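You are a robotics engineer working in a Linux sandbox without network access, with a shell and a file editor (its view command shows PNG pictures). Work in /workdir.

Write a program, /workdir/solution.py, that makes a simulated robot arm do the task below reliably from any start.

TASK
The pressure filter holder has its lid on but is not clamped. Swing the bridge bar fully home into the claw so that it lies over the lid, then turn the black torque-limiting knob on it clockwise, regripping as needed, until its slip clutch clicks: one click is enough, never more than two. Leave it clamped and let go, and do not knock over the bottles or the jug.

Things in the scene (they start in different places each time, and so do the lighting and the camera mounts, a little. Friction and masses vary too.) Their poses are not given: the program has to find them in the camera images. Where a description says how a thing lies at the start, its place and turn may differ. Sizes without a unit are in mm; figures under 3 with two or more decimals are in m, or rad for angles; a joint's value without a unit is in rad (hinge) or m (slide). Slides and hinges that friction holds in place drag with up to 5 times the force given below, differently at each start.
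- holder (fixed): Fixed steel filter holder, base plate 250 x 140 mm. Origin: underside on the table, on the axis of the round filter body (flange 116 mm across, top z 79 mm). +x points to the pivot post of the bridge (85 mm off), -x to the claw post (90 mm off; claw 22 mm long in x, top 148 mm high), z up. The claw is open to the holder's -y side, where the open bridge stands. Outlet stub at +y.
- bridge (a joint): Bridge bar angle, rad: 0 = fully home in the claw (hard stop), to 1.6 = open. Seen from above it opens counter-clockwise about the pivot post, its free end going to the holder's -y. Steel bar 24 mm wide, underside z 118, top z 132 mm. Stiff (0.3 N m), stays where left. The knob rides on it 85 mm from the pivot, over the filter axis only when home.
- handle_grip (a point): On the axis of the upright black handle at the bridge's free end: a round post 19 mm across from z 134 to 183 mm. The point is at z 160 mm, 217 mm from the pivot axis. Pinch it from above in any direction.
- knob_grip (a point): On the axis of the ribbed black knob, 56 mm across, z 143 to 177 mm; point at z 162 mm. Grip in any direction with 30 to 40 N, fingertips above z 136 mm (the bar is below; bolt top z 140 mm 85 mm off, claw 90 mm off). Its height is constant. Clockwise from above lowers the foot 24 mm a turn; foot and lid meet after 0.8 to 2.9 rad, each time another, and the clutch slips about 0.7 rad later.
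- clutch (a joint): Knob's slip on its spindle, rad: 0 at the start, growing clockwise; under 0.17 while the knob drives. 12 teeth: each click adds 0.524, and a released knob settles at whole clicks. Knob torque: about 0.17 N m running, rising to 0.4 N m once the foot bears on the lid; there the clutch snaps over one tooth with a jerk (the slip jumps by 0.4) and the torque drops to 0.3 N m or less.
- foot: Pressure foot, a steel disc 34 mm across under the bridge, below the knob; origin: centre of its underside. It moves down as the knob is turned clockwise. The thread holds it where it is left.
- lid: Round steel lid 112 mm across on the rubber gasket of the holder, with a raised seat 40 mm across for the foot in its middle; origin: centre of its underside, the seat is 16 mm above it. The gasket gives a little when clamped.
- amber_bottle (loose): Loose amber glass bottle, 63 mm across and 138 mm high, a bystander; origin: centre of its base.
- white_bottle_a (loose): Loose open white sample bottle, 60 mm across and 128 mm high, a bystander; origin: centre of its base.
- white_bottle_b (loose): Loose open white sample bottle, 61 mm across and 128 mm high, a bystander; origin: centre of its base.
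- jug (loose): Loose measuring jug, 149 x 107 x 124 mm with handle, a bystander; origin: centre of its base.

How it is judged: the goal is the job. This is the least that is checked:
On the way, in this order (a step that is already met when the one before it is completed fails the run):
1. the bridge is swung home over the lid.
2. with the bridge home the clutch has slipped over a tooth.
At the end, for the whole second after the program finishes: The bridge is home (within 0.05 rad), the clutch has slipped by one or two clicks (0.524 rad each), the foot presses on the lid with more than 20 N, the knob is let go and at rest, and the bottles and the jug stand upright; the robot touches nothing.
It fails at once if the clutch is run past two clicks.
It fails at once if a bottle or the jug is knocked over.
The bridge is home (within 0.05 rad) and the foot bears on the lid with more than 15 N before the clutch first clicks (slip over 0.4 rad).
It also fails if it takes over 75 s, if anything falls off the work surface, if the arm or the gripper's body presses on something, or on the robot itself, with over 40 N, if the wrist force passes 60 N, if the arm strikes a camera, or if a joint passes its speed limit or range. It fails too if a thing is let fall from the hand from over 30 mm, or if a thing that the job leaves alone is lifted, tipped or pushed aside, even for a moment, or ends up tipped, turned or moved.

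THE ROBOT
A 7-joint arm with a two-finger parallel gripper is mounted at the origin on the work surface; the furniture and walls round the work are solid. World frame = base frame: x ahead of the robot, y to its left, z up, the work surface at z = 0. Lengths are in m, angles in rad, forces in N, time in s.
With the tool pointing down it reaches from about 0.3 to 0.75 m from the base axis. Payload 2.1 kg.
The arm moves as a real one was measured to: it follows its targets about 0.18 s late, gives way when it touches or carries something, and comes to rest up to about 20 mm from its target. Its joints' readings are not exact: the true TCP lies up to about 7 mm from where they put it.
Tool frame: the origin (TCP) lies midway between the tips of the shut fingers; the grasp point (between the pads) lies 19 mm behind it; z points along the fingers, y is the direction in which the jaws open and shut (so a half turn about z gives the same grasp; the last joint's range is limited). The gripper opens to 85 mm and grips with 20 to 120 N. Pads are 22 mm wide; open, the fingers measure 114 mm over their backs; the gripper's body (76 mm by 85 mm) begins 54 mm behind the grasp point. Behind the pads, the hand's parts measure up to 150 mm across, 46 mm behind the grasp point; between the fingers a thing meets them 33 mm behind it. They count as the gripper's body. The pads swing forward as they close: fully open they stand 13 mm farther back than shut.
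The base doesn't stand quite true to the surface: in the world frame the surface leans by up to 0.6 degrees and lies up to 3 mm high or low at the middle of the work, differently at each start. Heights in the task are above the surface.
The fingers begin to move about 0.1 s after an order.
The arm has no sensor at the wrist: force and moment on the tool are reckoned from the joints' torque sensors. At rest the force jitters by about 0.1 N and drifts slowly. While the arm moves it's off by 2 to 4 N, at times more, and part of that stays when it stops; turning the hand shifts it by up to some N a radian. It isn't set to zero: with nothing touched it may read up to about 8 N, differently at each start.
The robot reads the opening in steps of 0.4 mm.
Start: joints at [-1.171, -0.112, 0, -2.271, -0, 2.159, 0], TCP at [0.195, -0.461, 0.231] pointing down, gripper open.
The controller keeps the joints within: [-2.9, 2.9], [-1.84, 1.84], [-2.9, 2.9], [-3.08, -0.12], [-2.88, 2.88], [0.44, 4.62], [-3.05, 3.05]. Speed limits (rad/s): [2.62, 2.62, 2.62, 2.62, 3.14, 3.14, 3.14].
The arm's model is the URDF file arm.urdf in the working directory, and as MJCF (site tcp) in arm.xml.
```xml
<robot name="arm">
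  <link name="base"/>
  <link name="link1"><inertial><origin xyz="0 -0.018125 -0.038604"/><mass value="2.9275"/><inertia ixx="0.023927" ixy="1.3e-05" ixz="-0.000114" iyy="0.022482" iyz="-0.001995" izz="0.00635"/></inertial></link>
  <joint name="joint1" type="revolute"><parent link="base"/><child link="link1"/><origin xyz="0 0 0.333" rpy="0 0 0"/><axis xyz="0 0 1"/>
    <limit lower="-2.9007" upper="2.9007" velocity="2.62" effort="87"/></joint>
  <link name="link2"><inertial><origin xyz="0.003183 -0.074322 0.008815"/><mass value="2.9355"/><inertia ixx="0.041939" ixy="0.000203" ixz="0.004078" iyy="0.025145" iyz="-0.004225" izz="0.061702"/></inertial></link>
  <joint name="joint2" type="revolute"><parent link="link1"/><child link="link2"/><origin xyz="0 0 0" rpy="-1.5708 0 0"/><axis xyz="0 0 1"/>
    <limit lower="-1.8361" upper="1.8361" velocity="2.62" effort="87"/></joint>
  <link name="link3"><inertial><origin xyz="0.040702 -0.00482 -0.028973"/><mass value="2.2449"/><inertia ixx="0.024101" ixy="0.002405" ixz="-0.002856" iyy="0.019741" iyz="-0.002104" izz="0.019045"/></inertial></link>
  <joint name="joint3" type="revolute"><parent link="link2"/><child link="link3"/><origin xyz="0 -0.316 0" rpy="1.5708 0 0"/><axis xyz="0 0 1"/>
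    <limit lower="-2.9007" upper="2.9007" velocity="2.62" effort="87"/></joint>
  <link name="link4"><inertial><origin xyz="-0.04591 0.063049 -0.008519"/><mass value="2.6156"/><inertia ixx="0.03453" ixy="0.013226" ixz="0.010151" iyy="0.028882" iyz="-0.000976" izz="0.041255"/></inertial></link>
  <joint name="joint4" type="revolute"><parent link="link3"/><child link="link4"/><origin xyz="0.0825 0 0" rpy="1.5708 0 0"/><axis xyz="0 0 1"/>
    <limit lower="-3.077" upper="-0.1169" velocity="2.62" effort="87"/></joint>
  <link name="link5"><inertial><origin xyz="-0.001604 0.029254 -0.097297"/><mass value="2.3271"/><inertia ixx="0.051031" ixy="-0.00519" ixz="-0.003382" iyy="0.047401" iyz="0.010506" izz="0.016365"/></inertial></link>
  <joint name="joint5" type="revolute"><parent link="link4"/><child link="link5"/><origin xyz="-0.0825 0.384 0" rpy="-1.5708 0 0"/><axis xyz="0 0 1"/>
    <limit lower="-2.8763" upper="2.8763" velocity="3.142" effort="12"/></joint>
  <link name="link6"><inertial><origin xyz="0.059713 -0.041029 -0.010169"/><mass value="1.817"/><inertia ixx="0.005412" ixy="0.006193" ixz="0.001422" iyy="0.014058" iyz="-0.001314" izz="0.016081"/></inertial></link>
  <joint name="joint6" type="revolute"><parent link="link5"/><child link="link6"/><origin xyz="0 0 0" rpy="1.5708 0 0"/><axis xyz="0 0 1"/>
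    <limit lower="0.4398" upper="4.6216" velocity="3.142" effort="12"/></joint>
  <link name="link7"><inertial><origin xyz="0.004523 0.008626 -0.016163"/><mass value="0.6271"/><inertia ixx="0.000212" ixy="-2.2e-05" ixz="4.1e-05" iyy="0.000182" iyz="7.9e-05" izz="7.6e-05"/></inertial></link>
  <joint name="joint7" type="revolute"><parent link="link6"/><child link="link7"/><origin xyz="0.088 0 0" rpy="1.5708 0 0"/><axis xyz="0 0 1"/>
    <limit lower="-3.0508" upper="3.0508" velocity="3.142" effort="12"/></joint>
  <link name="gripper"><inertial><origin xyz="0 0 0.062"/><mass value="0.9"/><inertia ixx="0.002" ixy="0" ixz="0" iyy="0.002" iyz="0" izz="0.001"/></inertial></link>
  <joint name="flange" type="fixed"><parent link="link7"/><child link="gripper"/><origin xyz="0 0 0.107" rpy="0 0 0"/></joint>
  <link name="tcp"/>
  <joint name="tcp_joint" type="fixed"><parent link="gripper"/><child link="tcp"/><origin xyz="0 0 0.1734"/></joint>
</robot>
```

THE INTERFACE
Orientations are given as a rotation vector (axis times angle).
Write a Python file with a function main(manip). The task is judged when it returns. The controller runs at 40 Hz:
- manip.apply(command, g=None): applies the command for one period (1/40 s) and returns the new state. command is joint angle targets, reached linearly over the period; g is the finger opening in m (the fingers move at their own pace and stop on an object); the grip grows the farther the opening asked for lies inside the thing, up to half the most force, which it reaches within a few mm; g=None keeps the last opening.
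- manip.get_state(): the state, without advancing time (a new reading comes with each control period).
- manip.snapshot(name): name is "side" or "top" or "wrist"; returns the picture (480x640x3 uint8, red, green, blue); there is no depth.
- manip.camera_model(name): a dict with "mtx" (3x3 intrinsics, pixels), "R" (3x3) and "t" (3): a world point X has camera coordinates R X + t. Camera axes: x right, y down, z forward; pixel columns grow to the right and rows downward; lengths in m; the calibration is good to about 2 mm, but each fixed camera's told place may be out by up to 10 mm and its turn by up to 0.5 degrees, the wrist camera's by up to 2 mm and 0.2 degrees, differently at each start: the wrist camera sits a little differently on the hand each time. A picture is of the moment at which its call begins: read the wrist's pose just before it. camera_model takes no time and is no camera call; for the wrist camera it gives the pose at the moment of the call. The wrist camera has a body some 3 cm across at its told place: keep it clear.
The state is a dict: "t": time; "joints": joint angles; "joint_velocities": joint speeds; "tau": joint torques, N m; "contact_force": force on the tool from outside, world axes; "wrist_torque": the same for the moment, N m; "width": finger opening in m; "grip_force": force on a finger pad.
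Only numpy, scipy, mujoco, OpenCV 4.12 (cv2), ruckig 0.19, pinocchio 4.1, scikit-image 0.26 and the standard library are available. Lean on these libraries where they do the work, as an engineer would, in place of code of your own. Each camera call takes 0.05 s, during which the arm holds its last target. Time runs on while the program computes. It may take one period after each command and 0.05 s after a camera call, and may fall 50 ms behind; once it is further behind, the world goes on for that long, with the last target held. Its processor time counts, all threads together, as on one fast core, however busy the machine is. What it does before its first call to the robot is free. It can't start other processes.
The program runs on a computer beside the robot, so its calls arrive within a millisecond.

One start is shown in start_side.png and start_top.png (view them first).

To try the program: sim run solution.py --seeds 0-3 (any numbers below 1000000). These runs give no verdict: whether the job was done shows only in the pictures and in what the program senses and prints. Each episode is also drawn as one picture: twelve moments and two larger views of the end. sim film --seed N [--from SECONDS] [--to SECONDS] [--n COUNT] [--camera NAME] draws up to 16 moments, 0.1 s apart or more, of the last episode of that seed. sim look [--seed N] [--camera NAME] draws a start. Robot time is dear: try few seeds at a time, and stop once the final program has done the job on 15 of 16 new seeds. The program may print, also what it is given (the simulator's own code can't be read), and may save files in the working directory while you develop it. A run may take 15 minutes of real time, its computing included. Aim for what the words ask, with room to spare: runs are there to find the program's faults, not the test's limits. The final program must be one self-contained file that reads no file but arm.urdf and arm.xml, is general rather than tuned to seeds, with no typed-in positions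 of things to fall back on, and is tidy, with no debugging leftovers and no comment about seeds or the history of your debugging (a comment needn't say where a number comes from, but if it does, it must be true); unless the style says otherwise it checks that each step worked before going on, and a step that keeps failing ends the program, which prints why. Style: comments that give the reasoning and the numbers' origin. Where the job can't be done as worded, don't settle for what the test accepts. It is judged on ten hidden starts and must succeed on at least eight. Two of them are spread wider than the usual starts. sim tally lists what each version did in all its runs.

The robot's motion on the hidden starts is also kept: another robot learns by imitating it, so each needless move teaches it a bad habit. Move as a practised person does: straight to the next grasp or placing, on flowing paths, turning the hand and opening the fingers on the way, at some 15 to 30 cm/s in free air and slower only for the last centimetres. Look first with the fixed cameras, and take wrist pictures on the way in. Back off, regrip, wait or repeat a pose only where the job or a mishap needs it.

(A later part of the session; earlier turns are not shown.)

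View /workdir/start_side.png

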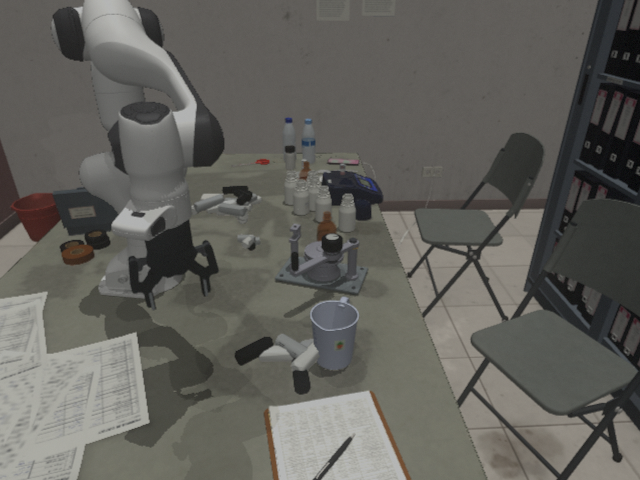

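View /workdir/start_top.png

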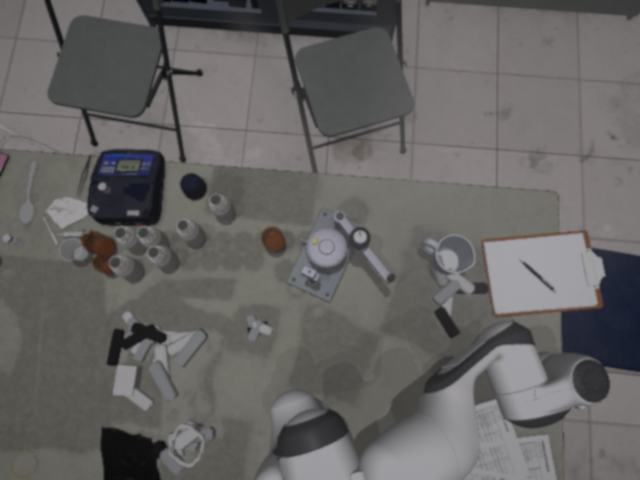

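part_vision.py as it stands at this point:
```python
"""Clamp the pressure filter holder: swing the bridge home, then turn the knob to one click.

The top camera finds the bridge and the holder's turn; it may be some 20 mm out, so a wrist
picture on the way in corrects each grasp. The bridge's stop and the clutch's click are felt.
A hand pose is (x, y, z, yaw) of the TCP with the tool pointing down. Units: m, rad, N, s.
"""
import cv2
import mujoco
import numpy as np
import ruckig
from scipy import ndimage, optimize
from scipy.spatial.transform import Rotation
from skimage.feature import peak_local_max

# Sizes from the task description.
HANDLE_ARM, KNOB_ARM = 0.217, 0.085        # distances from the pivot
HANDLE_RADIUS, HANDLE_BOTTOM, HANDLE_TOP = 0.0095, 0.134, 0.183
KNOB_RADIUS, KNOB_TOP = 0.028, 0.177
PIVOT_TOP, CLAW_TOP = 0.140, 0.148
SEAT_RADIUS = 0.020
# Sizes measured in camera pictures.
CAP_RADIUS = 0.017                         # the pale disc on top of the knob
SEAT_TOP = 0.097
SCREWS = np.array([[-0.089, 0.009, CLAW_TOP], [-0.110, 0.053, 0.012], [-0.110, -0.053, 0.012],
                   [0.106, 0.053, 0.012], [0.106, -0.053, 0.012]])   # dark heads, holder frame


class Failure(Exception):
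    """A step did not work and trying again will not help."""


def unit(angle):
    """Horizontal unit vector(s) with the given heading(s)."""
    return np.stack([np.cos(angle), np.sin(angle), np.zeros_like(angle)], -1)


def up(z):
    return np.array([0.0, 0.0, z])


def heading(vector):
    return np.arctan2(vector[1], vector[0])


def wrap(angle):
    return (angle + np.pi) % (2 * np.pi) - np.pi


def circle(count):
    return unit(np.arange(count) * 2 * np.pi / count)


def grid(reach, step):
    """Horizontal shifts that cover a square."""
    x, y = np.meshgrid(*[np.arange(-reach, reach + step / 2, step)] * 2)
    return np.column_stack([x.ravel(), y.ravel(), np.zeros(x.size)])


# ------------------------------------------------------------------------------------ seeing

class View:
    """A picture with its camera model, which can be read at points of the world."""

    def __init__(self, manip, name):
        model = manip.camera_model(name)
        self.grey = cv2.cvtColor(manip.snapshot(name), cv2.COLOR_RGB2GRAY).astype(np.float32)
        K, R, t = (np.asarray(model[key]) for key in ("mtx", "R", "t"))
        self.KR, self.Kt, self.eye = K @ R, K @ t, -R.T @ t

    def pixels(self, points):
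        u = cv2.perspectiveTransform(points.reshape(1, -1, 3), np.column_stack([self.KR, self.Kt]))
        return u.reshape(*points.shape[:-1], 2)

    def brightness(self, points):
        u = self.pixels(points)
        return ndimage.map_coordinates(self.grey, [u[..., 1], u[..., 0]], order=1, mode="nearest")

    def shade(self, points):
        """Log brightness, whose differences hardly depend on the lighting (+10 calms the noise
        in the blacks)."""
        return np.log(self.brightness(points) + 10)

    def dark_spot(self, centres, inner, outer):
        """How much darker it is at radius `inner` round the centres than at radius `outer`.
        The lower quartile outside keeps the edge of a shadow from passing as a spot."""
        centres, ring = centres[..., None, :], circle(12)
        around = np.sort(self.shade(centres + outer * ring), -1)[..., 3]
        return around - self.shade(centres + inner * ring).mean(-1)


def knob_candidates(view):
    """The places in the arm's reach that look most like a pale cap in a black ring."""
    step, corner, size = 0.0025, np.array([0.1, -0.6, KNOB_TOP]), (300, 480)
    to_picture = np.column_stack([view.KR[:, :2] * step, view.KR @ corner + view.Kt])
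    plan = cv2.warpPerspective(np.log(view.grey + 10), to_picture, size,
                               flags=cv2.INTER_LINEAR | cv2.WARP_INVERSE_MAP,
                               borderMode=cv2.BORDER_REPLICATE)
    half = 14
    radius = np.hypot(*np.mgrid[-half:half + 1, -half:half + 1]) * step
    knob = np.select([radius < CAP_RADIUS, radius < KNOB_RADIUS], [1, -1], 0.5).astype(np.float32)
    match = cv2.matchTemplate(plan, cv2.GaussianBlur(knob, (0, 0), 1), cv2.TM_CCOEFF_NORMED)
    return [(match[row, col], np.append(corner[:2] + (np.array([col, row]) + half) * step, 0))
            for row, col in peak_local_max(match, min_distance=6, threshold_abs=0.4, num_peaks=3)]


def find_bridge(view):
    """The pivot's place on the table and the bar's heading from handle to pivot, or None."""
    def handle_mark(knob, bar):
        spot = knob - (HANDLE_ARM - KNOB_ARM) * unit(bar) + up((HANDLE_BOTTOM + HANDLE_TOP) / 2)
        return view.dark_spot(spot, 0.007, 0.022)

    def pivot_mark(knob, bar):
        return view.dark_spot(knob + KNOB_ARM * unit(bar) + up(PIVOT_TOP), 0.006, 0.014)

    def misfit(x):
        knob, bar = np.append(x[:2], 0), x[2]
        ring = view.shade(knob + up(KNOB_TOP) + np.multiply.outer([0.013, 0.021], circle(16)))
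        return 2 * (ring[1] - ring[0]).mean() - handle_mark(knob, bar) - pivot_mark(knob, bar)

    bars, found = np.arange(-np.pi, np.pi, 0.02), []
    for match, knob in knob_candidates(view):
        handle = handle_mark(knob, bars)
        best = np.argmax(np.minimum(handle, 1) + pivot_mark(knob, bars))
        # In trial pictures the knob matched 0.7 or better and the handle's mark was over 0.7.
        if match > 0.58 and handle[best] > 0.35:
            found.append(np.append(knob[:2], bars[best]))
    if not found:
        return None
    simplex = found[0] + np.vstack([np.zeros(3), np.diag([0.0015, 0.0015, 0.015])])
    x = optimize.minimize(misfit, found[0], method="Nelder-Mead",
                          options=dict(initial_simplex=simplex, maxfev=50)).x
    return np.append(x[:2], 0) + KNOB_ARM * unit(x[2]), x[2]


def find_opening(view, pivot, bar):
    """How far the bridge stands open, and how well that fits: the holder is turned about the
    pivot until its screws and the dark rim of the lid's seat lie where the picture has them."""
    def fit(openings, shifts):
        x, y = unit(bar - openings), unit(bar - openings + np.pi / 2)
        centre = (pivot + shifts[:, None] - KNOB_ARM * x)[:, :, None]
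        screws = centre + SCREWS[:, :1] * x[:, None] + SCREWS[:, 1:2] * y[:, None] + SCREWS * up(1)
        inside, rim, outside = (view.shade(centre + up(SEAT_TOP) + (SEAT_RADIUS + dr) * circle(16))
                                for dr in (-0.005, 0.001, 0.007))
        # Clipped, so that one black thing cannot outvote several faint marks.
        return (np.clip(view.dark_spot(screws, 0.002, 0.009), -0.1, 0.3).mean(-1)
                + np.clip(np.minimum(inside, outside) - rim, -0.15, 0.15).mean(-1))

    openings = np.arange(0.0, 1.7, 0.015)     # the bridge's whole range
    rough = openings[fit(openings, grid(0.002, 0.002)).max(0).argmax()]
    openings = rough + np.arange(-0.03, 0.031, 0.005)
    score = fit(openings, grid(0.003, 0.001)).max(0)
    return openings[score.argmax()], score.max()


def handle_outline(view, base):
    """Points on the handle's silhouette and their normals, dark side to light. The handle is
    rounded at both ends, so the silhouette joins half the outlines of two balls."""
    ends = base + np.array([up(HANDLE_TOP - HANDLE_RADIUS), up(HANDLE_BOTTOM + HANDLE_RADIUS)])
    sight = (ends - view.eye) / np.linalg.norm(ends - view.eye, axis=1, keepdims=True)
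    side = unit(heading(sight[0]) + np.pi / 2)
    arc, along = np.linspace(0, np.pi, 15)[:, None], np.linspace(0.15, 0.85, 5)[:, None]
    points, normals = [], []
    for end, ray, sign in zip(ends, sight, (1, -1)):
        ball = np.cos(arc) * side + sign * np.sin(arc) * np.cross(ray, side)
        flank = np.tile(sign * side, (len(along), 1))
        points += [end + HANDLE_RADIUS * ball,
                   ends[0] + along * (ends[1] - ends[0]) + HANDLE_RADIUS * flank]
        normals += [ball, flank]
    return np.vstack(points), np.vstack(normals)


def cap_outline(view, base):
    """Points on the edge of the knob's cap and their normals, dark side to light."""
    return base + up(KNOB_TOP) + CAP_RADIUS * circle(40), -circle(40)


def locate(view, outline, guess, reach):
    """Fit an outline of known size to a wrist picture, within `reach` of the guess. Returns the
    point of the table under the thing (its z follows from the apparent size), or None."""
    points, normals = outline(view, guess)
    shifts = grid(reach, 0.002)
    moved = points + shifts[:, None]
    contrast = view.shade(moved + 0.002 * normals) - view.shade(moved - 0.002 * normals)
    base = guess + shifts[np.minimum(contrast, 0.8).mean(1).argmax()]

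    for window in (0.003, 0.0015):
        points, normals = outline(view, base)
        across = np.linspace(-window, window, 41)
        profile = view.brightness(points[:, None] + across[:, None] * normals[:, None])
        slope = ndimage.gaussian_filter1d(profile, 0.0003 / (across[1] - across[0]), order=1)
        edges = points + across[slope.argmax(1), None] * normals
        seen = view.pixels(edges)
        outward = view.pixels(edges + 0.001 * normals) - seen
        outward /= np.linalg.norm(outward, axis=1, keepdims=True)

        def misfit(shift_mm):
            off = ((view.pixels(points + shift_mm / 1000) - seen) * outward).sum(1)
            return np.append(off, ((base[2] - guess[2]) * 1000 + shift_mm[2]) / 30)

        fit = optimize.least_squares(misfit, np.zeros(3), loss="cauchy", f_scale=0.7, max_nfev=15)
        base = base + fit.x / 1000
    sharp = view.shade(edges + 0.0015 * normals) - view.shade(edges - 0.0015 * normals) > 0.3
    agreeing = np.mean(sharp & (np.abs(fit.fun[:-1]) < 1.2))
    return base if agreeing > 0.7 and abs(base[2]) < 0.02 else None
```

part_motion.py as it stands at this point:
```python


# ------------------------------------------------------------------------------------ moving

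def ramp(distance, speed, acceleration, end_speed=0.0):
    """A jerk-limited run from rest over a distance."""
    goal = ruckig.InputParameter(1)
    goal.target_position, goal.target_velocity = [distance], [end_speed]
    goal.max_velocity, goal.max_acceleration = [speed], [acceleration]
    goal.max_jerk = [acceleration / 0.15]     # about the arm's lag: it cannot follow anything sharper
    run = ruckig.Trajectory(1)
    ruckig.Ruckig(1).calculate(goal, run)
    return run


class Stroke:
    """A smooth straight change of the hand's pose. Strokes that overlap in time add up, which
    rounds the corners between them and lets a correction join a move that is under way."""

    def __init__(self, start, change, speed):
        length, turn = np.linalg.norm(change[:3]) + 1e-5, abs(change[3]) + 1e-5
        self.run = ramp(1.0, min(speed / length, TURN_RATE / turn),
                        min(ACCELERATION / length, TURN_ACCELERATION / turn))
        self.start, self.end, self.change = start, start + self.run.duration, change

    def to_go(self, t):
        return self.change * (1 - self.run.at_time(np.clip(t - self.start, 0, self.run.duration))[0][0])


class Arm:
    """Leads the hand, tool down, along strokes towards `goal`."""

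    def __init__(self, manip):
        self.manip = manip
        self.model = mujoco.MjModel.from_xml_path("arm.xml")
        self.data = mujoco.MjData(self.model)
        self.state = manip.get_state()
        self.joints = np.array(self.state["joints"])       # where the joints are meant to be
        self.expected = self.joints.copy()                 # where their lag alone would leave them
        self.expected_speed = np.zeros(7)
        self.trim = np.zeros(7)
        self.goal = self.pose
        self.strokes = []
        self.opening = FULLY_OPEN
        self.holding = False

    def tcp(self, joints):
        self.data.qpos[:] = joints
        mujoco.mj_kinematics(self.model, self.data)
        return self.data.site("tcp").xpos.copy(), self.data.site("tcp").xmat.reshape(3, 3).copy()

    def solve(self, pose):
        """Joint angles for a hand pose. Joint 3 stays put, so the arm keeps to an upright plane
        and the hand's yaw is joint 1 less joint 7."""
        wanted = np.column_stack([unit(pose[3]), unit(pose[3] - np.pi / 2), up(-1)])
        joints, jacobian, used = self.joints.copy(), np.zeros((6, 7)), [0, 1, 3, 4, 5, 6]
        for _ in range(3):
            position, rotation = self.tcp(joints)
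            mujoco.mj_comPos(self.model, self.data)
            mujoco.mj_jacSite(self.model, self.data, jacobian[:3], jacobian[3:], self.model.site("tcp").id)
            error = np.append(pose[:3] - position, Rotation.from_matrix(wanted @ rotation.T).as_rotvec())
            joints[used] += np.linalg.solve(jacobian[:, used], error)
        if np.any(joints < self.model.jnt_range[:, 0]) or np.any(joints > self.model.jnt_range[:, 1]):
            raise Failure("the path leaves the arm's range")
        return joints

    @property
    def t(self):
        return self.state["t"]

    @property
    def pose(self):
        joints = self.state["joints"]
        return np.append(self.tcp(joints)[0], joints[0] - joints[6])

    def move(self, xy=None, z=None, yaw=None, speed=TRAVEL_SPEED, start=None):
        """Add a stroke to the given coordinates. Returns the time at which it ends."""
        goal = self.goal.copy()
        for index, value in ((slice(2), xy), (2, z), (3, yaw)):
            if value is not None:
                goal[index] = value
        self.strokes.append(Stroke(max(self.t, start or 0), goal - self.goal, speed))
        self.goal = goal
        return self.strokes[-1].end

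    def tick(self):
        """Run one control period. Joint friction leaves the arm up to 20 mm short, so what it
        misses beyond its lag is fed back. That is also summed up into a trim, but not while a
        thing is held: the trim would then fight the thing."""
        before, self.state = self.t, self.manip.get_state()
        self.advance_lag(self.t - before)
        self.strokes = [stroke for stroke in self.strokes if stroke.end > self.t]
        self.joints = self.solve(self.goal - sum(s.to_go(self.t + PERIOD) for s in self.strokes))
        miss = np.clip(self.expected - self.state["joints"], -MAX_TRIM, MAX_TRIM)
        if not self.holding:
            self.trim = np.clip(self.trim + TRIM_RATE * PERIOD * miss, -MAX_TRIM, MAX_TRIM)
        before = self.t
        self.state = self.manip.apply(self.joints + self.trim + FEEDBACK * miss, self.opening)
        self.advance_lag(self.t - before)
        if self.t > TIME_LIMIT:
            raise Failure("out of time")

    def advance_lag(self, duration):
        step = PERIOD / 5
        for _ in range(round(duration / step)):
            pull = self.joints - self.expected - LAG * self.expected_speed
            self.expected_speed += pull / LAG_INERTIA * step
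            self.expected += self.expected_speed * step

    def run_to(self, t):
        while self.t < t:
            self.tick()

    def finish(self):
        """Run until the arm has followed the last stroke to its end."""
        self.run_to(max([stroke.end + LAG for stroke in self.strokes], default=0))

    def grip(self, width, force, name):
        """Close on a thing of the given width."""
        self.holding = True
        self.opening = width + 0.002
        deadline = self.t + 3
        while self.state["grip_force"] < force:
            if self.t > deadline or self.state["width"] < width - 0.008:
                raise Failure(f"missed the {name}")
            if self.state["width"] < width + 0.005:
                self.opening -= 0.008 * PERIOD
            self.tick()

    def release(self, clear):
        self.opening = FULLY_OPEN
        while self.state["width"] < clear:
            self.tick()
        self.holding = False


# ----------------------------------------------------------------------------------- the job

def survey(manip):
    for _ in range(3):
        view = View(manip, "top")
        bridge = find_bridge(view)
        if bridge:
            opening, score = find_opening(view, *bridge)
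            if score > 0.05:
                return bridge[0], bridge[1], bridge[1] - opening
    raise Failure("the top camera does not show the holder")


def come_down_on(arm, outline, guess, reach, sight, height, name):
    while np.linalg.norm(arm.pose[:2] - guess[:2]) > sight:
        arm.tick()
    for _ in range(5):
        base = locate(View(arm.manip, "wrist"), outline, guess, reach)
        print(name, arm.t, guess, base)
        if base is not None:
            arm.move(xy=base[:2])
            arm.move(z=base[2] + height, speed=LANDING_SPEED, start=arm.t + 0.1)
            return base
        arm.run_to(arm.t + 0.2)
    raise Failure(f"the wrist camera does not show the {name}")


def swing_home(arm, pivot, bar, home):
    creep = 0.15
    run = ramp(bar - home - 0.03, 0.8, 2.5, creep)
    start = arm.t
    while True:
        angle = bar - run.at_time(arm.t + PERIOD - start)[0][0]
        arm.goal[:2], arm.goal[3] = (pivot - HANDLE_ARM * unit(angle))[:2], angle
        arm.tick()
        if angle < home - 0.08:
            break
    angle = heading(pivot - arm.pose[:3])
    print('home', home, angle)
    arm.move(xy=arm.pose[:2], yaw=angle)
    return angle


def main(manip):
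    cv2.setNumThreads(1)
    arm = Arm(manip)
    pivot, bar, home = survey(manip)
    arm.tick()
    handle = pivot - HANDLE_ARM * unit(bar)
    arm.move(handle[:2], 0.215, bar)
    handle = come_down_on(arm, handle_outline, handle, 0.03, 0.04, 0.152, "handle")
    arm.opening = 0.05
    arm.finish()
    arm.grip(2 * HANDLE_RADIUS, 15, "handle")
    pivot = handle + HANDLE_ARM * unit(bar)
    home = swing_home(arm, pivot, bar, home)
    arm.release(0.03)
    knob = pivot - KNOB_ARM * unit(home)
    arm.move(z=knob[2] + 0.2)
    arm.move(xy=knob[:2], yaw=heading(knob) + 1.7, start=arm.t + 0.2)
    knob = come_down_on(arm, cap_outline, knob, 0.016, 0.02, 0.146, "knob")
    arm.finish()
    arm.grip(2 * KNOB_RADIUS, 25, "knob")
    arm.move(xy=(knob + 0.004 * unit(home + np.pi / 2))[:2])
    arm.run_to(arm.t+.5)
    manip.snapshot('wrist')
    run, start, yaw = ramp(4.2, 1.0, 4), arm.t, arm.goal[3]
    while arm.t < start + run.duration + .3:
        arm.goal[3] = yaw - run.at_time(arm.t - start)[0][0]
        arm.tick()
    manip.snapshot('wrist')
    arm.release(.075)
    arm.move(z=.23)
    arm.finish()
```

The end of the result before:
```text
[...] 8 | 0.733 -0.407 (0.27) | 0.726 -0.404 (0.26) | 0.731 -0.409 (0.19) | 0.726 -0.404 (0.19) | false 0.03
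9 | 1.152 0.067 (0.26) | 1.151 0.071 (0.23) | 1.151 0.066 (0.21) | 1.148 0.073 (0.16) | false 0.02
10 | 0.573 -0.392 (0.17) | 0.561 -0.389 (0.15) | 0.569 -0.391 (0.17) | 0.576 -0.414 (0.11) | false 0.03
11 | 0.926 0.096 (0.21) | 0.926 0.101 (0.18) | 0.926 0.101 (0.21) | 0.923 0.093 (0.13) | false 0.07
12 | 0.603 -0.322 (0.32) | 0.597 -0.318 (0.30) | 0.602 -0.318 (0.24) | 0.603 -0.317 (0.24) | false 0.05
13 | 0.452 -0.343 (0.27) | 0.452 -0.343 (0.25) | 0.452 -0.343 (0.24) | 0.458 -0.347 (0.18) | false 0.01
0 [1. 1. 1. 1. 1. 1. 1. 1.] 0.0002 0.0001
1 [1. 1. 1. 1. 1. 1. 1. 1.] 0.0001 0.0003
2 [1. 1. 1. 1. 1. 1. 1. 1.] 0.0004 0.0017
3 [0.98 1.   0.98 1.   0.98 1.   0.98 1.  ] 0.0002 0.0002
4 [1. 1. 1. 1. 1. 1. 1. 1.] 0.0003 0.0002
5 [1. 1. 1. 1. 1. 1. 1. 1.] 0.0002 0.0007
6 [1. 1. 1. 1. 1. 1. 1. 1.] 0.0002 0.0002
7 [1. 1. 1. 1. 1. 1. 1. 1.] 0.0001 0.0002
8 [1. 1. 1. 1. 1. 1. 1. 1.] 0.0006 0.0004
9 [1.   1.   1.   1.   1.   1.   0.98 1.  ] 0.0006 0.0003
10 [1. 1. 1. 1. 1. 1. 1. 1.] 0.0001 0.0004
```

```bash
cd /workdir; cat solution.py; awk 'length>102' solution.py
```

```text
"""Clamp the pressure filter holder: swing the bridge home, then turn the knob to one click.

The top camera finds the bridge and the holder's turn; it may be some 20 mm out, so a wrist
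picture on the way in corrects each grasp. The bridge's stop and the clutch's click are felt.
A hand pose is (x, y, z, yaw) of the TCP with the tool pointing down. Units: m, rad, N, s.
"""
from collections import namedtuple

import cv2
import mujoco
import numpy as np
import ruckig
from scipy import ndimage, optimize
from scipy.spatial.transform import Rotation
from skimage.feature import peak_local_max

# Sizes from the task description.
HANDLE_ARM, KNOB_ARM = 0.217, 0.085        # distances from the pivot
HANDLE_RADIUS, HANDLE_BOTTOM, HANDLE_TOP = 0.0095, 0.134, 0.183
KNOB_RADIUS, KNOB_TOP = 0.028, 0.177
PIVOT_TOP, CLAW_TOP = 0.140, 0.148
SEAT_RADIUS = 0.020
# Sizes measured in camera pictures.
CAP_RADIUS = 0.017                         # the pale disc on top of the knob
BALL_HEIGHTS, BALL_RADII = (0.174, 0.141), (0.0091, 0.0091)   # the handle's two rounded ends
SEAT_TOP = 0.097
SCREWS = np.array([[-0.089, 0.009, CLAW_TOP], [-0.110, 0.053, 0.012], [-0.110, -0.053, 0.012],
                   [0.106, 0.053, 0.012], [0.106, -0.053, 0.012]])   # dark heads, holder frame

PERIOD = 0.025
TRAVEL_SPEED, LANDING_SPEED, ACCELERATION = 0.28, 0.10, 0.7
TURN_RATE, TURN_ACCELERATION = 2.0, 6.0    # the last joint's limit is 3.14 rad/s
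HOVER = 0.015                              # the TCP stays this far above a thing until it is seen
CLEAR_HEIGHT = HANDLE_TOP + 0.03           # the handle is the tallest thing about

# The arm follows like LAG_INERTIA q'' + LAG q' + q = target. These and the gains were chosen on
# a model fitted to recorded moves. The arm's dead time allows only mild feedback.
LAG, LAG_INERTIA = 0.19, 0.022
FEEDBACK, DAMPING = 0.55, 0.04
FRICTION_LEAD = np.array([0.006, 0.010, 0, 0.014, 0, 0.014, 0.014])
TRIM_RATE_MOVING, TRIM_RATE_RESTING = 0.5, 3.0
MAX_TRIM = 0.06                            # twice what friction was seen to hold a joint short by

FULLY_OPEN = 0.085
PAD_STIFFNESS = 19000.0                    # measured grip force per opening asked inside a thing
BUMP = 20.0                                # well over the force reading's error, well under 60 N

SWING_RATE, CREEP_RATE = 0.8, 0.15         # of the bridge: 17 and 3 cm/s at the handle
HOME_DOUBT = 0.07                          # how far the felt stop may lie from the seen one
LEAN = 0.005                               # about 5 N towards the claw while the knob is turned
# The click comes within 2.9 + 0.7 rad, so one sweep of the last joint does it without a regrip.
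WRIST_START, WRIST_END = -1.6, 2.9
KNOB_RATE = 1.0
# The torque reading can drift as much as a click changes it. But the last joint gives way like a
# spring, and at a steady speed that is a clean gauge: in recorded turns it gave 0.008 rad more as
# the foot bore down, then sprang 0.011 to 0.014 rad forward; otherwise it fell by under 0.001.
CLICK_SPAN = 0.25                          # the turn over which the torque collapses
BEARING_GIVE, CLICK_SPRING, CLICK_DROP = 0.003, 0.004, 0.12
# The tooth seats 0.25 rad after the torque's peak and the next peak is at 0.524: stop between.
FOLLOW_THROUGH = 0.36


class Failure(Exception):
    """A step did not work, and the program ends."""


def unit(angle):
    """Horizontal unit vector(s) with the given heading(s)."""
    return np.stack([np.cos(angle), np.sin(angle), np.zeros_like(angle)], -1)


def up(z):
    return np.array([0.0, 0.0, z])


def heading(vector):
    return np.arctan2(vector[1], vector[0])


def wrap(angle):
    return (angle + np.pi) % (2 * np.pi) - np.pi


def circle(count):
    return unit(np.arange(count) * 2 * np.pi / count)


def grid(reach, step):
    """Horizontal shifts that cover a square."""
    x, y = np.meshgrid(*[np.arange(-reach, reach + step / 2, step)] * 2)
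    return np.column_stack([x.ravel(), y.ravel(), np.zeros(x.size)])


# ------------------------------------------------------------------------------------ seeing

class View:
    """A picture with its camera model, which can be read at points of the world."""

    def __init__(self, manip, name):
        model = manip.camera_model(name)
        self.grey = cv2.cvtColor(manip.snapshot(name), cv2.COLOR_RGB2GRAY).astype(np.float32)
        K, R, t = (np.asarray(model[key]) for key in ("mtx", "R", "t"))
        self.KR, self.Kt, self.eye = K @ R, K @ t, -R.T @ t

    def pixels(self, points):
        u = cv2.perspectiveTransform(points.reshape(1, -1, 3), np.column_stack([self.KR, self.Kt]))
        return u.reshape(*points.shape[:-1], 2)

    def brightness(self, points):
        u = self.pixels(points)
        return ndimage.map_coordinates(self.grey, [u[..., 1], u[..., 0]], order=1, mode="nearest")

    def shade(self, points):
        """Log brightness, whose differences hardly depend on the lighting (+10 calms the noise
        in the blacks)."""
        return np.log(self.brightness(points) + 10)

    def dark_spot(self, centres, inner, outer):
        """How much darker it is at radius `inner` round the centres than at radius `outer`.
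        The lower quartile outside keeps the edge of a shadow from passing as a spot."""
        centres, ring = centres[..., None, :], circle(12)
        around = np.sort(self.shade(centres + outer * ring), -1)[..., 3]
        return around - self.shade(centres + inner * ring).mean(-1)


def knob_candidates(view):
    """The places in the arm's reach that look like a pale cap in a black ring, best first."""
    step, corner, size = 0.0025, np.array([0.1, -0.6, KNOB_TOP]), (300, 480)
    to_picture = np.column_stack([view.KR[:, :2] * step, view.KR @ corner + view.Kt])
    plan = cv2.warpPerspective(np.log(view.grey + 10), to_picture, size,
                               flags=cv2.INTER_LINEAR | cv2.WARP_INVERSE_MAP,
                               borderMode=cv2.BORDER_REPLICATE)
    half = 14
    radius = np.hypot(*np.mgrid[-half:half + 1, -half:half + 1]) * step
    knob = np.select([radius < CAP_RADIUS, radius < KNOB_RADIUS], [1, -1], 0.5).astype(np.float32)
    match = cv2.matchTemplate(plan, cv2.GaussianBlur(knob, (0, 0), 1), cv2.TM_CCOEFF_NORMED)
    return [np.append(corner[:2] + (np.array([col, row]) + half) * step, 0)
            for row, col in peak_local_max(match, min_distance=6, threshold_abs=0.4, num_peaks=5)]


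def find_bridge(view, candidate):
    """The pivot's place on the table and the bar's heading from handle to pivot, or None if the
    candidate knob has no black handle at the right distance."""
    def handle_mark(knob, bar):
        spot = knob - (HANDLE_ARM - KNOB_ARM) * unit(bar) + up((HANDLE_BOTTOM + HANDLE_TOP) / 2)
        return view.dark_spot(spot, 0.007, 0.022)

    def pivot_mark(knob, bar):
        return view.dark_spot(knob + KNOB_ARM * unit(bar) + up(PIVOT_TOP), 0.006, 0.014)

    def misfit(x):
        knob, bar = np.append(x[:2], 0), x[2]
        ring = view.shade(knob + up(KNOB_TOP) + np.multiply.outer([0.013, 0.021], circle(16)))
        return 2 * (ring[1] - ring[0]).mean() - handle_mark(knob, bar) - pivot_mark(knob, bar)

    bars = np.arange(-np.pi, np.pi, 0.02)
    handle = handle_mark(candidate, bars)
    best = np.argmax(np.minimum(handle, 1) + pivot_mark(candidate, bars))
    if handle[best] < 0.25:
        return None
    rough = np.append(candidate[:2], bars[best])
    simplex = rough + np.vstack([np.zeros(3), np.diag([0.0015, 0.0015, 0.015])])
    x = optimize.minimize(misfit, rough, method="Nelder-Mead",
                          options=dict(initial_simplex=simplex, maxfev=50)).x
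    return np.append(x[:2], 0) + KNOB_ARM * unit(x[2]), x[2]


def find_opening(view, pivot, bar):
    """How far the bridge stands open, and how well that fits: the holder is turned about the
    pivot until its screws and the dark rim of the lid's seat lie where the picture has them."""
    def fit(openings, shifts):
        x, y = unit(bar - openings), unit(bar - openings + np.pi / 2)
        centre = (pivot + shifts[:, None] - KNOB_ARM * x)[:, :, None]
        screws = centre + SCREWS[:, :1] * x[:, None] + SCREWS[:, 1:2] * y[:, None] + SCREWS * up(1)
        inside, rim, outside = (view.shade(centre + up(SEAT_TOP) + (SEAT_RADIUS + dr) * circle(16))
                                for dr in (-0.005, 0.001, 0.007))
        # Clipped, so that one black thing cannot outvote several faint marks.
        return (np.clip(view.dark_spot(screws, 0.002, 0.009), -0.1, 0.3).mean(-1)
                + np.clip(np.minimum(inside, outside) - rim, -0.15, 0.15).mean(-1))

    openings = np.arange(0.0, 1.7, 0.015)     # the bridge's whole range
    rough = openings[fit(openings, grid(0.002, 0.002)).max(0).argmax()]
    openings = rough + np.arange(-0.03, 0.031, 0.005)
    score = fit(openings, grid(0.003, 0.001)).max(0)
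    return openings[score.argmax()], score.max()


def handle_outline(view, base):
    """Points on the handle's silhouette and their normals, dark side to light. The handle is
    rounded at both ends, so the silhouette joins half the outlines of two balls."""
    ends, radii = base + np.outer(BALL_HEIGHTS, up(1)), BALL_RADII
    sight = (ends - view.eye) / np.linalg.norm(ends - view.eye, axis=1, keepdims=True)
    side = unit(heading(sight[0]) + np.pi / 2)
    arc, along = np.linspace(0, np.pi, 15)[:, None], np.linspace(0.15, 0.85, 5)[:, None]
    points, normals = [], []
    for end, radius, ray, sign in zip(ends, radii, sight, (1, -1)):
        ball = np.cos(arc) * side + sign * np.sin(arc) * np.cross(ray, side)
        flank = np.tile(sign * side, (len(along), 1))
        points += [end + radius * ball,
                   (1 - along) * (ends[0] + radii[0] * flank) + along * (ends[1] + radii[1] * flank)]
        normals += [ball, flank]
    return np.vstack(points), np.vstack(normals)


def cap_outline(view, base):
    """Points on the edge of the knob's cap and their normals, dark side to light."""
    return base + up(KNOB_TOP) + CAP_RADIUS * circle(40), -circle(40)


def locate(view, outline, guess, reach):
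    """Fit an outline of known size to a wrist picture, within `reach` of the guess. Returns the
    point of the table under the thing (its z follows from the apparent size), or None."""
    points, normals = outline(view, guess)
    shifts = grid(reach, 0.002)
    moved = points + shifts[:, None]
    contrast = view.shade(moved + 0.002 * normals) - view.shade(moved - 0.002 * normals)
    base = guess + shifts[np.minimum(contrast, 0.8).mean(1).argmax()]

    for window in (0.003, 0.0015):
        points, normals = outline(view, base)
        across = np.linspace(-window, window, 41)
        profile = view.brightness(points[:, None] + across[:, None] * normals[:, None])
        slope = ndimage.gaussian_filter1d(profile, 0.0003 / (across[1] - across[0]), order=1)
        edges = points + across[slope.argmax(1), None] * normals
        seen = view.pixels(edges)
        outward = view.pixels(edges + 0.001 * normals) - seen
        outward /= np.linalg.norm(outward, axis=1, keepdims=True)

        def misfit(shift_mm):
            off = ((view.pixels(points + shift_mm / 1000) - seen) * outward).sum(1)
            # Size tells the height only to a few mm, so it is drawn gently to the nominal one.
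            return np.append(off, np.full(len(off), 0.1 * (base[2] * 1000 + shift_mm[2])))

        fit = optimize.least_squares(misfit, np.zeros(3), loss="cauchy", f_scale=0.7, max_nfev=15)
        base = base + fit.x / 1000
    sharp = view.shade(edges + 0.0015 * normals) - view.shade(edges - 0.0015 * normals) > 0.3
    agreeing = np.mean(sharp & (np.abs(fit.fun[:len(edges)]) < 1.5))
    return base if agreeing > 0.7 and abs(base[2]) < 0.02 else None


# ------------------------------------------------------------------------------------ moving

def ramp(distance, speed, acceleration, end_speed=0.0):
    """A jerk-limited run from rest over a distance."""
    goal = ruckig.InputParameter(1)
    goal.target_position, goal.target_velocity = [distance], [end_speed]
    goal.max_velocity, goal.max_acceleration = [speed], [acceleration]
    goal.max_jerk = [acceleration / 0.15]     # about the arm's lag: it cannot follow anything sharper
    run = ruckig.Trajectory(1)
    ruckig.Ruckig(1).calculate(goal, run)
    return run


class Stroke:
    """A smooth straight change of the hand's pose. Strokes that overlap in time add up, which
    rounds the corners between them and lets a correction join a move that is under way."""

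    def __init__(self, start, change, speed):
        length, turn = np.linalg.norm(change[:3]) + 1e-5, abs(change[3]) + 1e-5
        self.run = ramp(1.0, min(speed / length, TURN_RATE / turn),
                        min(ACCELERATION / length, TURN_ACCELERATION / turn))
        self.start, self.end, self.change = start, start + self.run.duration, change

    def to_go(self, t):
        return self.change * (1 - self.run.at_time(np.clip(t - self.start, 0, self.run.duration))[0][0])


class Arm:
    """Leads the hand, tool down, along strokes towards `goal`."""

    def __init__(self, manip):
        self.manip = manip
        self.model = mujoco.MjModel.from_xml_path("arm.xml")
        self.data = mujoco.MjData(self.model)
        self.state = manip.get_state()
        self.joints = np.array(self.state["joints"])       # where the joints are meant to be
        self.expected = self.joints.copy()                 # where their lag alone would leave them
        self.expected_speed = np.zeros(7)
        self.trim = np.zeros(7)
        self.goal = self.pose
        self.strokes = []
        self.opening = FULLY_OPEN
        self.squeeze = 0.0                                 # the grip force wanted, if holding

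    def tcp(self, joints):
        self.data.qpos[:] = joints
        mujoco.mj_kinematics(self.model, self.data)
        return self.data.site("tcp").xpos.copy(), self.data.site("tcp").xmat.reshape(3, 3).copy()

    def solve(self, pose):
        """Joint angles for a hand pose. Joint 3 stays put, so the arm keeps to an upright plane
        and the hand's yaw is joint 1 less joint 7."""
        wanted = np.column_stack([unit(pose[3]), unit(pose[3] - np.pi / 2), up(-1)])
        joints, jacobian, used = self.joints.copy(), np.zeros((6, 7)), [0, 1, 3, 4, 5, 6]
        for _ in range(3):
            position, rotation = self.tcp(joints)
            mujoco.mj_comPos(self.model, self.data)
            mujoco.mj_jacSite(self.model, self.data, jacobian[:3], jacobian[3:], self.model.site("tcp").id)
            error = np.append(pose[:3] - position, Rotation.from_matrix(wanted @ rotation.T).as_rotvec())
            joints[used] += np.linalg.solve(jacobian[:, used], error)
        if np.any(joints < self.model.jnt_range[:, 0]) or np.any(joints > self.model.jnt_range[:, 1]):
            raise Failure("the path leaves the arm's range")
        return joints

    @property
    def t(self):
        return self.state["t"]

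    @property
    def pose(self):
        joints = self.state["joints"]
        return np.append(self.tcp(joints)[0], joints[0] - joints[6])

    @property
    def force(self):
        return np.asarray(self.state["contact_force"])

    @property
    def torque(self):
        """The moment that resists a clockwise turn. Its offset drifts as the hand turns."""
        return self.state["wrist_torque"][2]

    @property
    def give(self):
        """How far the last joint is held back beyond its lag."""
        return self.expected[6] - self.state["joints"][6]

    def move(self, xy=None, z=None, yaw=None, speed=TRAVEL_SPEED, start=None):
        """Add a stroke to the given coordinates. Returns the time at which it ends."""
        goal = self.goal.copy()
        for index, value in ((slice(2), xy), (2, z), (3, yaw)):
            if value is not None:
                goal[index] = value
        self.strokes.append(Stroke(max(self.t, start or 0), goal - self.goal, speed))
        self.goal = goal
        return self.strokes[-1].end

    def tick(self):
        """Run one control period. Friction leaves the arm up to 20 mm short, so each moving joint
        is led a little, and what it misses beyond its lag is fed back. The miss is also summed
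        up into a trim, but not while a thing is held: the trim would then fight the thing."""
        self.read(self.manip.get_state())
        self.strokes = [stroke for stroke in self.strokes if stroke.end + LAG > self.t]
        joints = self.solve(self.goal - sum(s.to_go(self.t + PERIOD) for s in self.strokes))
        lead = FRICTION_LEAD * np.tanh((joints - self.joints) / PERIOD / 0.15)
        self.joints = joints
        miss = np.clip(self.expected - self.state["joints"], -MAX_TRIM, MAX_TRIM)
        push = FEEDBACK * miss + DAMPING * (self.expected_speed - self.state["joint_velocities"])
        if not self.squeeze:
            rate = TRIM_RATE_MOVING if self.moving else TRIM_RATE_RESTING
            self.trim = np.clip(self.trim + rate * PERIOD * miss, -MAX_TRIM, MAX_TRIM)
        else:
            # A tenth of the error at a time, as the fingers answer some five periods late.
            self.opening += 0.1 * (self.state["grip_force"] - self.squeeze) / PAD_STIFFNESS
        self.read(self.manip.apply(joints + lead + push + self.trim, self.opening))

    def read(self, state):
        """Take in a new state and bring the model of the arm's lag up to its time."""
        step = PERIOD / 5
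        for _ in range(round((state["t"] - self.t) / step)):
            pull = self.joints - self.expected - LAG * self.expected_speed
            self.expected_speed += pull / LAG_INERTIA * step
            self.expected += self.expected_speed * step
        self.state = state

    @property
    def moving(self):
        return bool(self.strokes)

    def run_for(self, duration):
        end = self.t + duration
        while self.t < end:
            self.tick()

    def grip(self, width, force):
        """Close on a thing of the given width, slowing down so as not to rap it. Returns whether
        it is held."""
        self.squeeze, deadline = force, self.t + 2
        while self.state["grip_force"] < 0.85 * force:
            if self.t > deadline or self.state["width"] < width - 0.006:
                return False
            gap = max(self.opening - width + 0.0003, 0)
            self.opening -= min(gap, (0.035 + 6 * gap) * PERIOD)
            self.tick()
        return self.state["width"] < width + 0.006

    def ease_off(self):
        """Stop pushing on the thing held, so that the hand does not spring when it lets go."""
        self.strokes, self.goal[:3] = [], self.pose[:3]

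    def let_go(self):
        """Open the fingers, and start upwards as soon as they are clear."""
        clear, deadline = min(self.state["width"] + 0.004, FULLY_OPEN - 0.002), self.t + 2
        self.opening, self.squeeze = FULLY_OPEN, 0.0
        while self.state["width"] < clear:
            if self.t > deadline:
                raise Failure("the fingers do not open")
            self.tick()
        self.move(z=max(CLEAR_HEIGHT, self.goal[2]))


# ----------------------------------------------------------------------------------- the job

# level: the TCP's height in the grasp, which keeps the fingertips over 10 mm above the bar;
# gape: the opening on the way down; doubt: how far out the place may be before the wrist picture;
# sight: the distance from which the hand no longer hides the thing from the wrist camera.
Grasp = namedtuple("Grasp", "name outline top width level gape force doubt sight")
HANDLE = Grasp("handle", handle_outline, HANDLE_TOP, 2 * HANDLE_RADIUS,
               level=0.148, gape=0.050, force=25.0, doubt=0.030, sight=0.045)
KNOB = Grasp("knob", cap_outline, KNOB_TOP, 2 * KNOB_RADIUS,
             level=0.146, gape=FULLY_OPEN, force=35.0, doubt=0.016, sight=0.025)


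def survey(manip):
    """The pivot's place, and the bar's heading now and when home, from the top camera."""
    for _ in range(3):
        view = View(manip, "top")
        for candidate in knob_candidates(view):
            bridge = find_bridge(view, candidate)
            if bridge is None:
                continue
            pivot, bar = bridge
            opening, score = find_opening(view, pivot, bar)
            if score > 0.09:                  # true fits scored 0.17 or more in trial pictures
                return pivot, bar, bar - opening
    raise Failure("the top camera does not show the holder")


def look(arm, grasp, guess):
    """Locate a thing with the wrist camera while the hand closes in on it."""
    while arm.moving and np.linalg.norm(arm.pose[:2] - guess[:2]) > grasp.sight:
        arm.tick()
    for widening in (1, 1, 1.3, 1.6, 1.6):
        place = locate(View(arm.manip, "wrist"), grasp.outline, guess, widening * grasp.doubt)
        arm.tick()
        if place is not None:
            return place
        arm.run_for(0.1)
    raise Failure(f"the wrist camera does not show the {grasp.name} where it should be")


def land(arm):
    """Run the strokes to their end, and a little longer if the hand has stuck short of its goal.
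    Returns False, at once, if the fingers meet something."""
    free, deadline = arm.force[2], arm.t + 2.2
    while arm.moving or (np.linalg.norm((arm.pose - arm.goal)[:3] / [3, 3, 5]) > 0.001
                         and arm.t < deadline):
        arm.tick()
        if arm.force[2] - free > BUMP:
            arm.ease_off()
            return False
    return True


def take(arm, grasp, place, yaw):
    """Reach over a thing, curve down onto it and grip it. Returns its corrected place."""
    for _ in range(3):
        # If the hand is still rising from the last grasp, that gets a head start.
        arrival = arm.move(xy=place[:2], yaw=yaw, start=arm.t + (0.2 if arm.moving else 0))
        arm.move(z=place[2] + grasp.top + HOVER, speed=LANDING_SPEED, start=arrival - 0.45)
        place = look(arm, grasp, place)
        arm.move(xy=place[:2])
        arm.move(z=place[2] + grasp.level, speed=LANDING_SPEED)
        arm.opening = grasp.gape
        if land(arm) and arm.grip(grasp.width, grasp.force):
            return place
        print(f"Missed the {grasp.name}.")
        arm.let_go()
    raise Failure(f"cannot grip the {grasp.name}")


def handle_yaw(pivot, bar, home):
    """The hand's yaw for the handle. The jaws go across the bar, so that a pad pushes the handle
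    along and neither finger comes near the claw. Of the two such grasps this is the one that
    keeps the last joint in range and leaves it nearer to its start for the knob."""
    first = wrap(heading(pivot - HANDLE_ARM * unit(bar)) - bar)
    travel = wrap(heading(pivot - HANDLE_ARM * unit(home)) - home - first)
    options = [q for q in first + np.pi * np.array([-1, 0, 1])
               if max(abs(q), abs(q + travel)) < WRIST_END - 0.2]
    if not options:
        raise Failure("the swing lies outside the wrist's range")
    wrist = min(options, key=lambda q: abs(q + travel - WRIST_START))
    return heading(pivot - HANDLE_ARM * unit(bar)) - wrist


def swing_home(arm, pivot, bar, home):
    """Lead the handle round the pivot, creep into the stop, and return the bar's heading there."""
    run = ramp(max(bar - home - 0.03, 0.02), SWING_RATE, ACCELERATION / HANDLE_ARM, CREEP_RATE)
    start, yaw, trail = arm.t, arm.goal[3], []
    while True:
        asked = bar - run.at_time(arm.t + PERIOD - start)[0][0]    # creeps on past the ramp's end
        arm.goal[:2], arm.goal[3] = (pivot - HANDLE_ARM * unit(asked))[:2], yaw + asked - bar
        arm.tick()
        angle = asked + wrap(heading(pivot - arm.pose[:3]) - asked)
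        trail.append((angle, arm.force @ unit(angle - np.pi / 2)))
        if arm.state["grip_force"] < 5:
            raise Failure("the handle slipped out of the fingers")
        if trail[-1][1] - trail[0][1] > 1.5 * BUMP:
            raise Failure(f"the bridge is jammed {angle - home:.2f} rad from home")
        # At the stop the bar stands for 0.25 s while the arm, led well past home, pushes harder.
        recent = np.array(trail[-10:])
        stands = len(recent) == 10 and np.ptp(recent[:, 0]) * HANDLE_ARM < 0.001
        pushing = recent[-3:, 1].mean() - recent[:3, 1].mean() > 2
        if stands and pushing and angle < home + HOME_DOUBT and asked < home - HOME_DOUBT:
            arm.ease_off()
            arm.goal[3] = arm.pose[3]
            arm.run_for(0.1)
            return angle
        if asked < home - 3 * HOME_DOUBT:
            raise Failure(f"felt no stop at home; the bridge is {angle - home:.2f} rad from it")


def find_click(trail):
    """The knob's angle at the torque's peak if the clutch has just snapped over, else None.
    The trail has a row (angle turned, give, torque) for each period so far."""
    turned, give, torque = np.transpose(trail)
    recent = turned > turned[-1] - CLICK_SPAN
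    if turned[recent][0] < 0.3:               # the give tells nothing until the speed is steady
        return None
    # A fall in the torque reading makes sure sooner, but its drift must not hide a click.
    fell = torque[recent].max() - torque[-1] > CLICK_DROP
    if give[recent].max() - give[-1] < CLICK_SPRING * (1 if fell else 2):
        return None
    peak = turned[recent][give[recent].argmax()]
    if give[recent].max() - give[(turned > peak - 0.8) & (turned <= peak)].min() < BEARING_GIVE:
        raise Failure("the knob's torque collapsed before the foot was felt on the lid")
    return peak


def turn_to_click(arm, home):
    """Turn the knob clockwise until the clutch snaps, and on until that tooth has seated.
    Returns False if the wrist ran out of range first."""
    # A slightly off-centre grip could drag the bridge open again, so lean towards the claw.
    arm.move(xy=(arm.pose[:3] + LEAN * unit(home + np.pi / 2))[:2])
    start, yaw, sweep = arm.t, arm.goal[3], WRIST_END - arm.joints[6]
    run, asked, peak, trail = ramp(sweep, KNOB_RATE, TURN_ACCELERATION, KNOB_RATE), 0.0, None, []
    while asked < sweep:
        asked = min(run.at_time(arm.t + PERIOD - start)[0][0], sweep)
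        arm.goal[3] = yaw - asked
        arm.tick()
        if arm.state["grip_force"] < 5:
            raise Failure("the knob slipped out of the fingers")
        if peak is None:
            trail.append((yaw - arm.pose[3], arm.give, arm.torque))
            peak = find_click(trail)
            if peak is not None:
                sweep = np.clip(peak + FOLLOW_THROUGH, asked, sweep)
    arm.ease_off()
    arm.run_for(LAG)
    return peak is not None


def clamp(arm, knob, home):
    """Turn the knob to its first click, let go and rise. Regrips only if one sweep is not enough."""
    for _ in range(2):
        knob = take(arm, KNOB, knob, heading(knob) - WRIST_START)
        clicked = turn_to_click(arm, home)
        arm.let_go()
        if clicked:
            return
    raise Failure("the clutch did not click")


def main(manip):
    cv2.setNumThreads(1)                      # the time of all threads counts
    arm = Arm(manip)
    try:
        pivot, bar, home = survey(manip)
        arm.read(manip.get_state())
        handle = take(arm, HANDLE, pivot - HANDLE_ARM * unit(bar), handle_yaw(pivot, bar, home))
        # The top camera's error is nearly a plain shift, so its headings still hold.
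        pivot = handle + HANDLE_ARM * unit(bar)
        stop = swing_home(arm, pivot, bar, home)
        print(f"Bridge home: its stop was felt {stop - home:+.3f} rad from where it was seen.")
        arm.let_go()
        clamp(arm, pivot - KNOB_ARM * unit(stop), stop)
        print("Clamped: the foot bore on the lid and the clutch clicked.")
    except Failure as failure:
        print(f"Stopped: {failure}.")
        arm.strokes, arm.goal = [], arm.pose
        arm.let_go()
    while arm.moving:
        arm.tick()
        return self.change * (1 - self.run.at_time(np.clip(t - self.start, 0, self.run.duration))[0][0])
            mujoco.mj_jacSite(self.model, self.data, jacobian[:3], jacobian[3:], self.model.site("tcp").id)
            error = np.append(pose[:3] - position, Rotation.from_matrix(wanted @ rotation.T).as_rotvec())
```

```bash
cd /workdir; python - <<'E'
s=open('solution.py').read()
def rep(a,b):
    global s
    assert a in s,a
    s=s.replace(a,b)
rep('''SEAT_RADIUS = 0.020
# Sizes measured in camera pictures.''','''SEAT_RADIUS, SEAT_TOP = 0.020, 0.097       # the height allows 2 mm for the gasket
# Sizes estimated from camera pictures.''')
rep('''BALL_HEIGHTS, BALL_RADII = (0.174, 0.141), (0.0091, 0.0091)   # the handle's two rounded ends
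SEAT_TOP = 0.097
''','''BALL_HEIGHTS, BALL_RADIUS = (0.174, 0.141), 0.0091   # the handle's two rounded ends
''')
rep("ends, radii = base + np.outer(BALL_HEIGHTS, up(1)), BALL_RADII","ends = base + np.outer(BALL_HEIGHTS, up(1))")
rep("for end, radius, ray, sign in zip(ends, radii, sight, (1, -1)):","for end, ray, sign in zip(ends, sight, (1, -1)):")
rep('''[end + radius * ball,
                   (1 - along) * (ends[0] + radii[0] * flank) + along * (ends[1] + radii[1] * flank)]''','''[end + BALL_RADIUS * ball,
                   ends[0] + along * (ends[1] - ends[0]) + BALL_RADIUS * flank]''')
rep("about 5 N towards","a few N towards")
rep('''        return self.change * (1 - self.run.at_time(np.clip(t - self.start, 0, self.run.duration))[0][0])
''','''        done = self.run.at_time(np.clip(t - self.start, 0, self.run.duration))[0][0]
        return self.change * (1 - done)
''')
rep('''        for _ in range(3):
            position, rotation''','''        site = self.model.site("tcp").id
        for _ in range(3):
            position, rotation''')
rep('''jacobian[3:], self.model.site("tcp").id)
            error = np.append(pose[:3] - position, Rotation.from_matrix(wanted @ rotation.T).as_rotvec())
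            joints[used] += np.linalg.solve(jacobian[:, used], error)''','''jacobian[3:], site)
            twist = Rotation.from_matrix(wanted @ rotation.T).as_rotvec()
            joints[used] += np.linalg.solve(jacobian[:, used], np.append(pose[:3] - position, twist))''')
rep('''    def grip(self''','''    def finish(self):
        while self.moving:
            self.tick()

    def grip(self''')
rep('''        arm.let_go()
    while arm.moving:
        arm.tick()
''','''        arm.let_go()
    arm.finish()
''')
rep('''        arm.let_go()
    raise Failure(f"cannot grip''','''        arm.let_go()
        arm.finish()
    raise Failure(f"cannot grip''')
rep('''    while arm.moving and np.linalg.norm(arm.pose[:2] - guess[:2]) > grasp.sight:
''','''    while arm.moving and (np.linalg.norm(arm.pose[:2] - guess[:2]) > grasp.sight
                          or abs(arm.pose[3] - arm.goal[3]) > 0.8):
''')
rep('''    free, deadline = arm.force[2], arm.t + 2.2
    while arm.moving or (np.linalg.norm((arm.pose - arm.goal)[:3] / [3, 3, 5]) > 0.001
                         and arm.t < deadline):
''','''    free, deadline = arm.force[2], arm.t + 2.2
    tolerance = np.array([0.003, 0.003, 0.005])       # small beside the 22 mm wide pads
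    while arm.moving or (np.linalg.norm((arm.pose - arm.goal)[:3] / tolerance) > 1
                         and arm.t < deadline):
''')
open('solution.py','w').write(s)
open('fault.py','w').write(s+'''
_g=Arm.grip;_t=turn_to_click;N=[0,0]
def g(a,w,f):
    N[0]+=1;r=_g(a,w,f);return r and N[0]>1
Arm.grip=g
def turn_to_click(a,h):
    global WRIST_END
    N[1]+=1;WRIST_END=-.1 if N[1]==1 else 2.9
    r=_t(a,h);print('turn',r,a.state['joints'][6]+1.6);return r
''')
E
sim run fault.py --seeds 8
```

```text
seed 8: ran (21.5 s)
  peaks (forces smoothed over 0.04 s; joint_speed as a share of its limit): {'wrist_N': 13.99, 'joint_speed': 0.67}
  printed:
    Missed the handle.
    Bridge home: its stop was felt -0.024 rad from where it was seen.
    turn False 1.4454880697999584
    turn True 1.6477387949539983
    Clamped: the foot bore on the lid and the clutch clicked.
seed 8 drawn, picture: /workdir/pics/film_29_8.png
1 run
```

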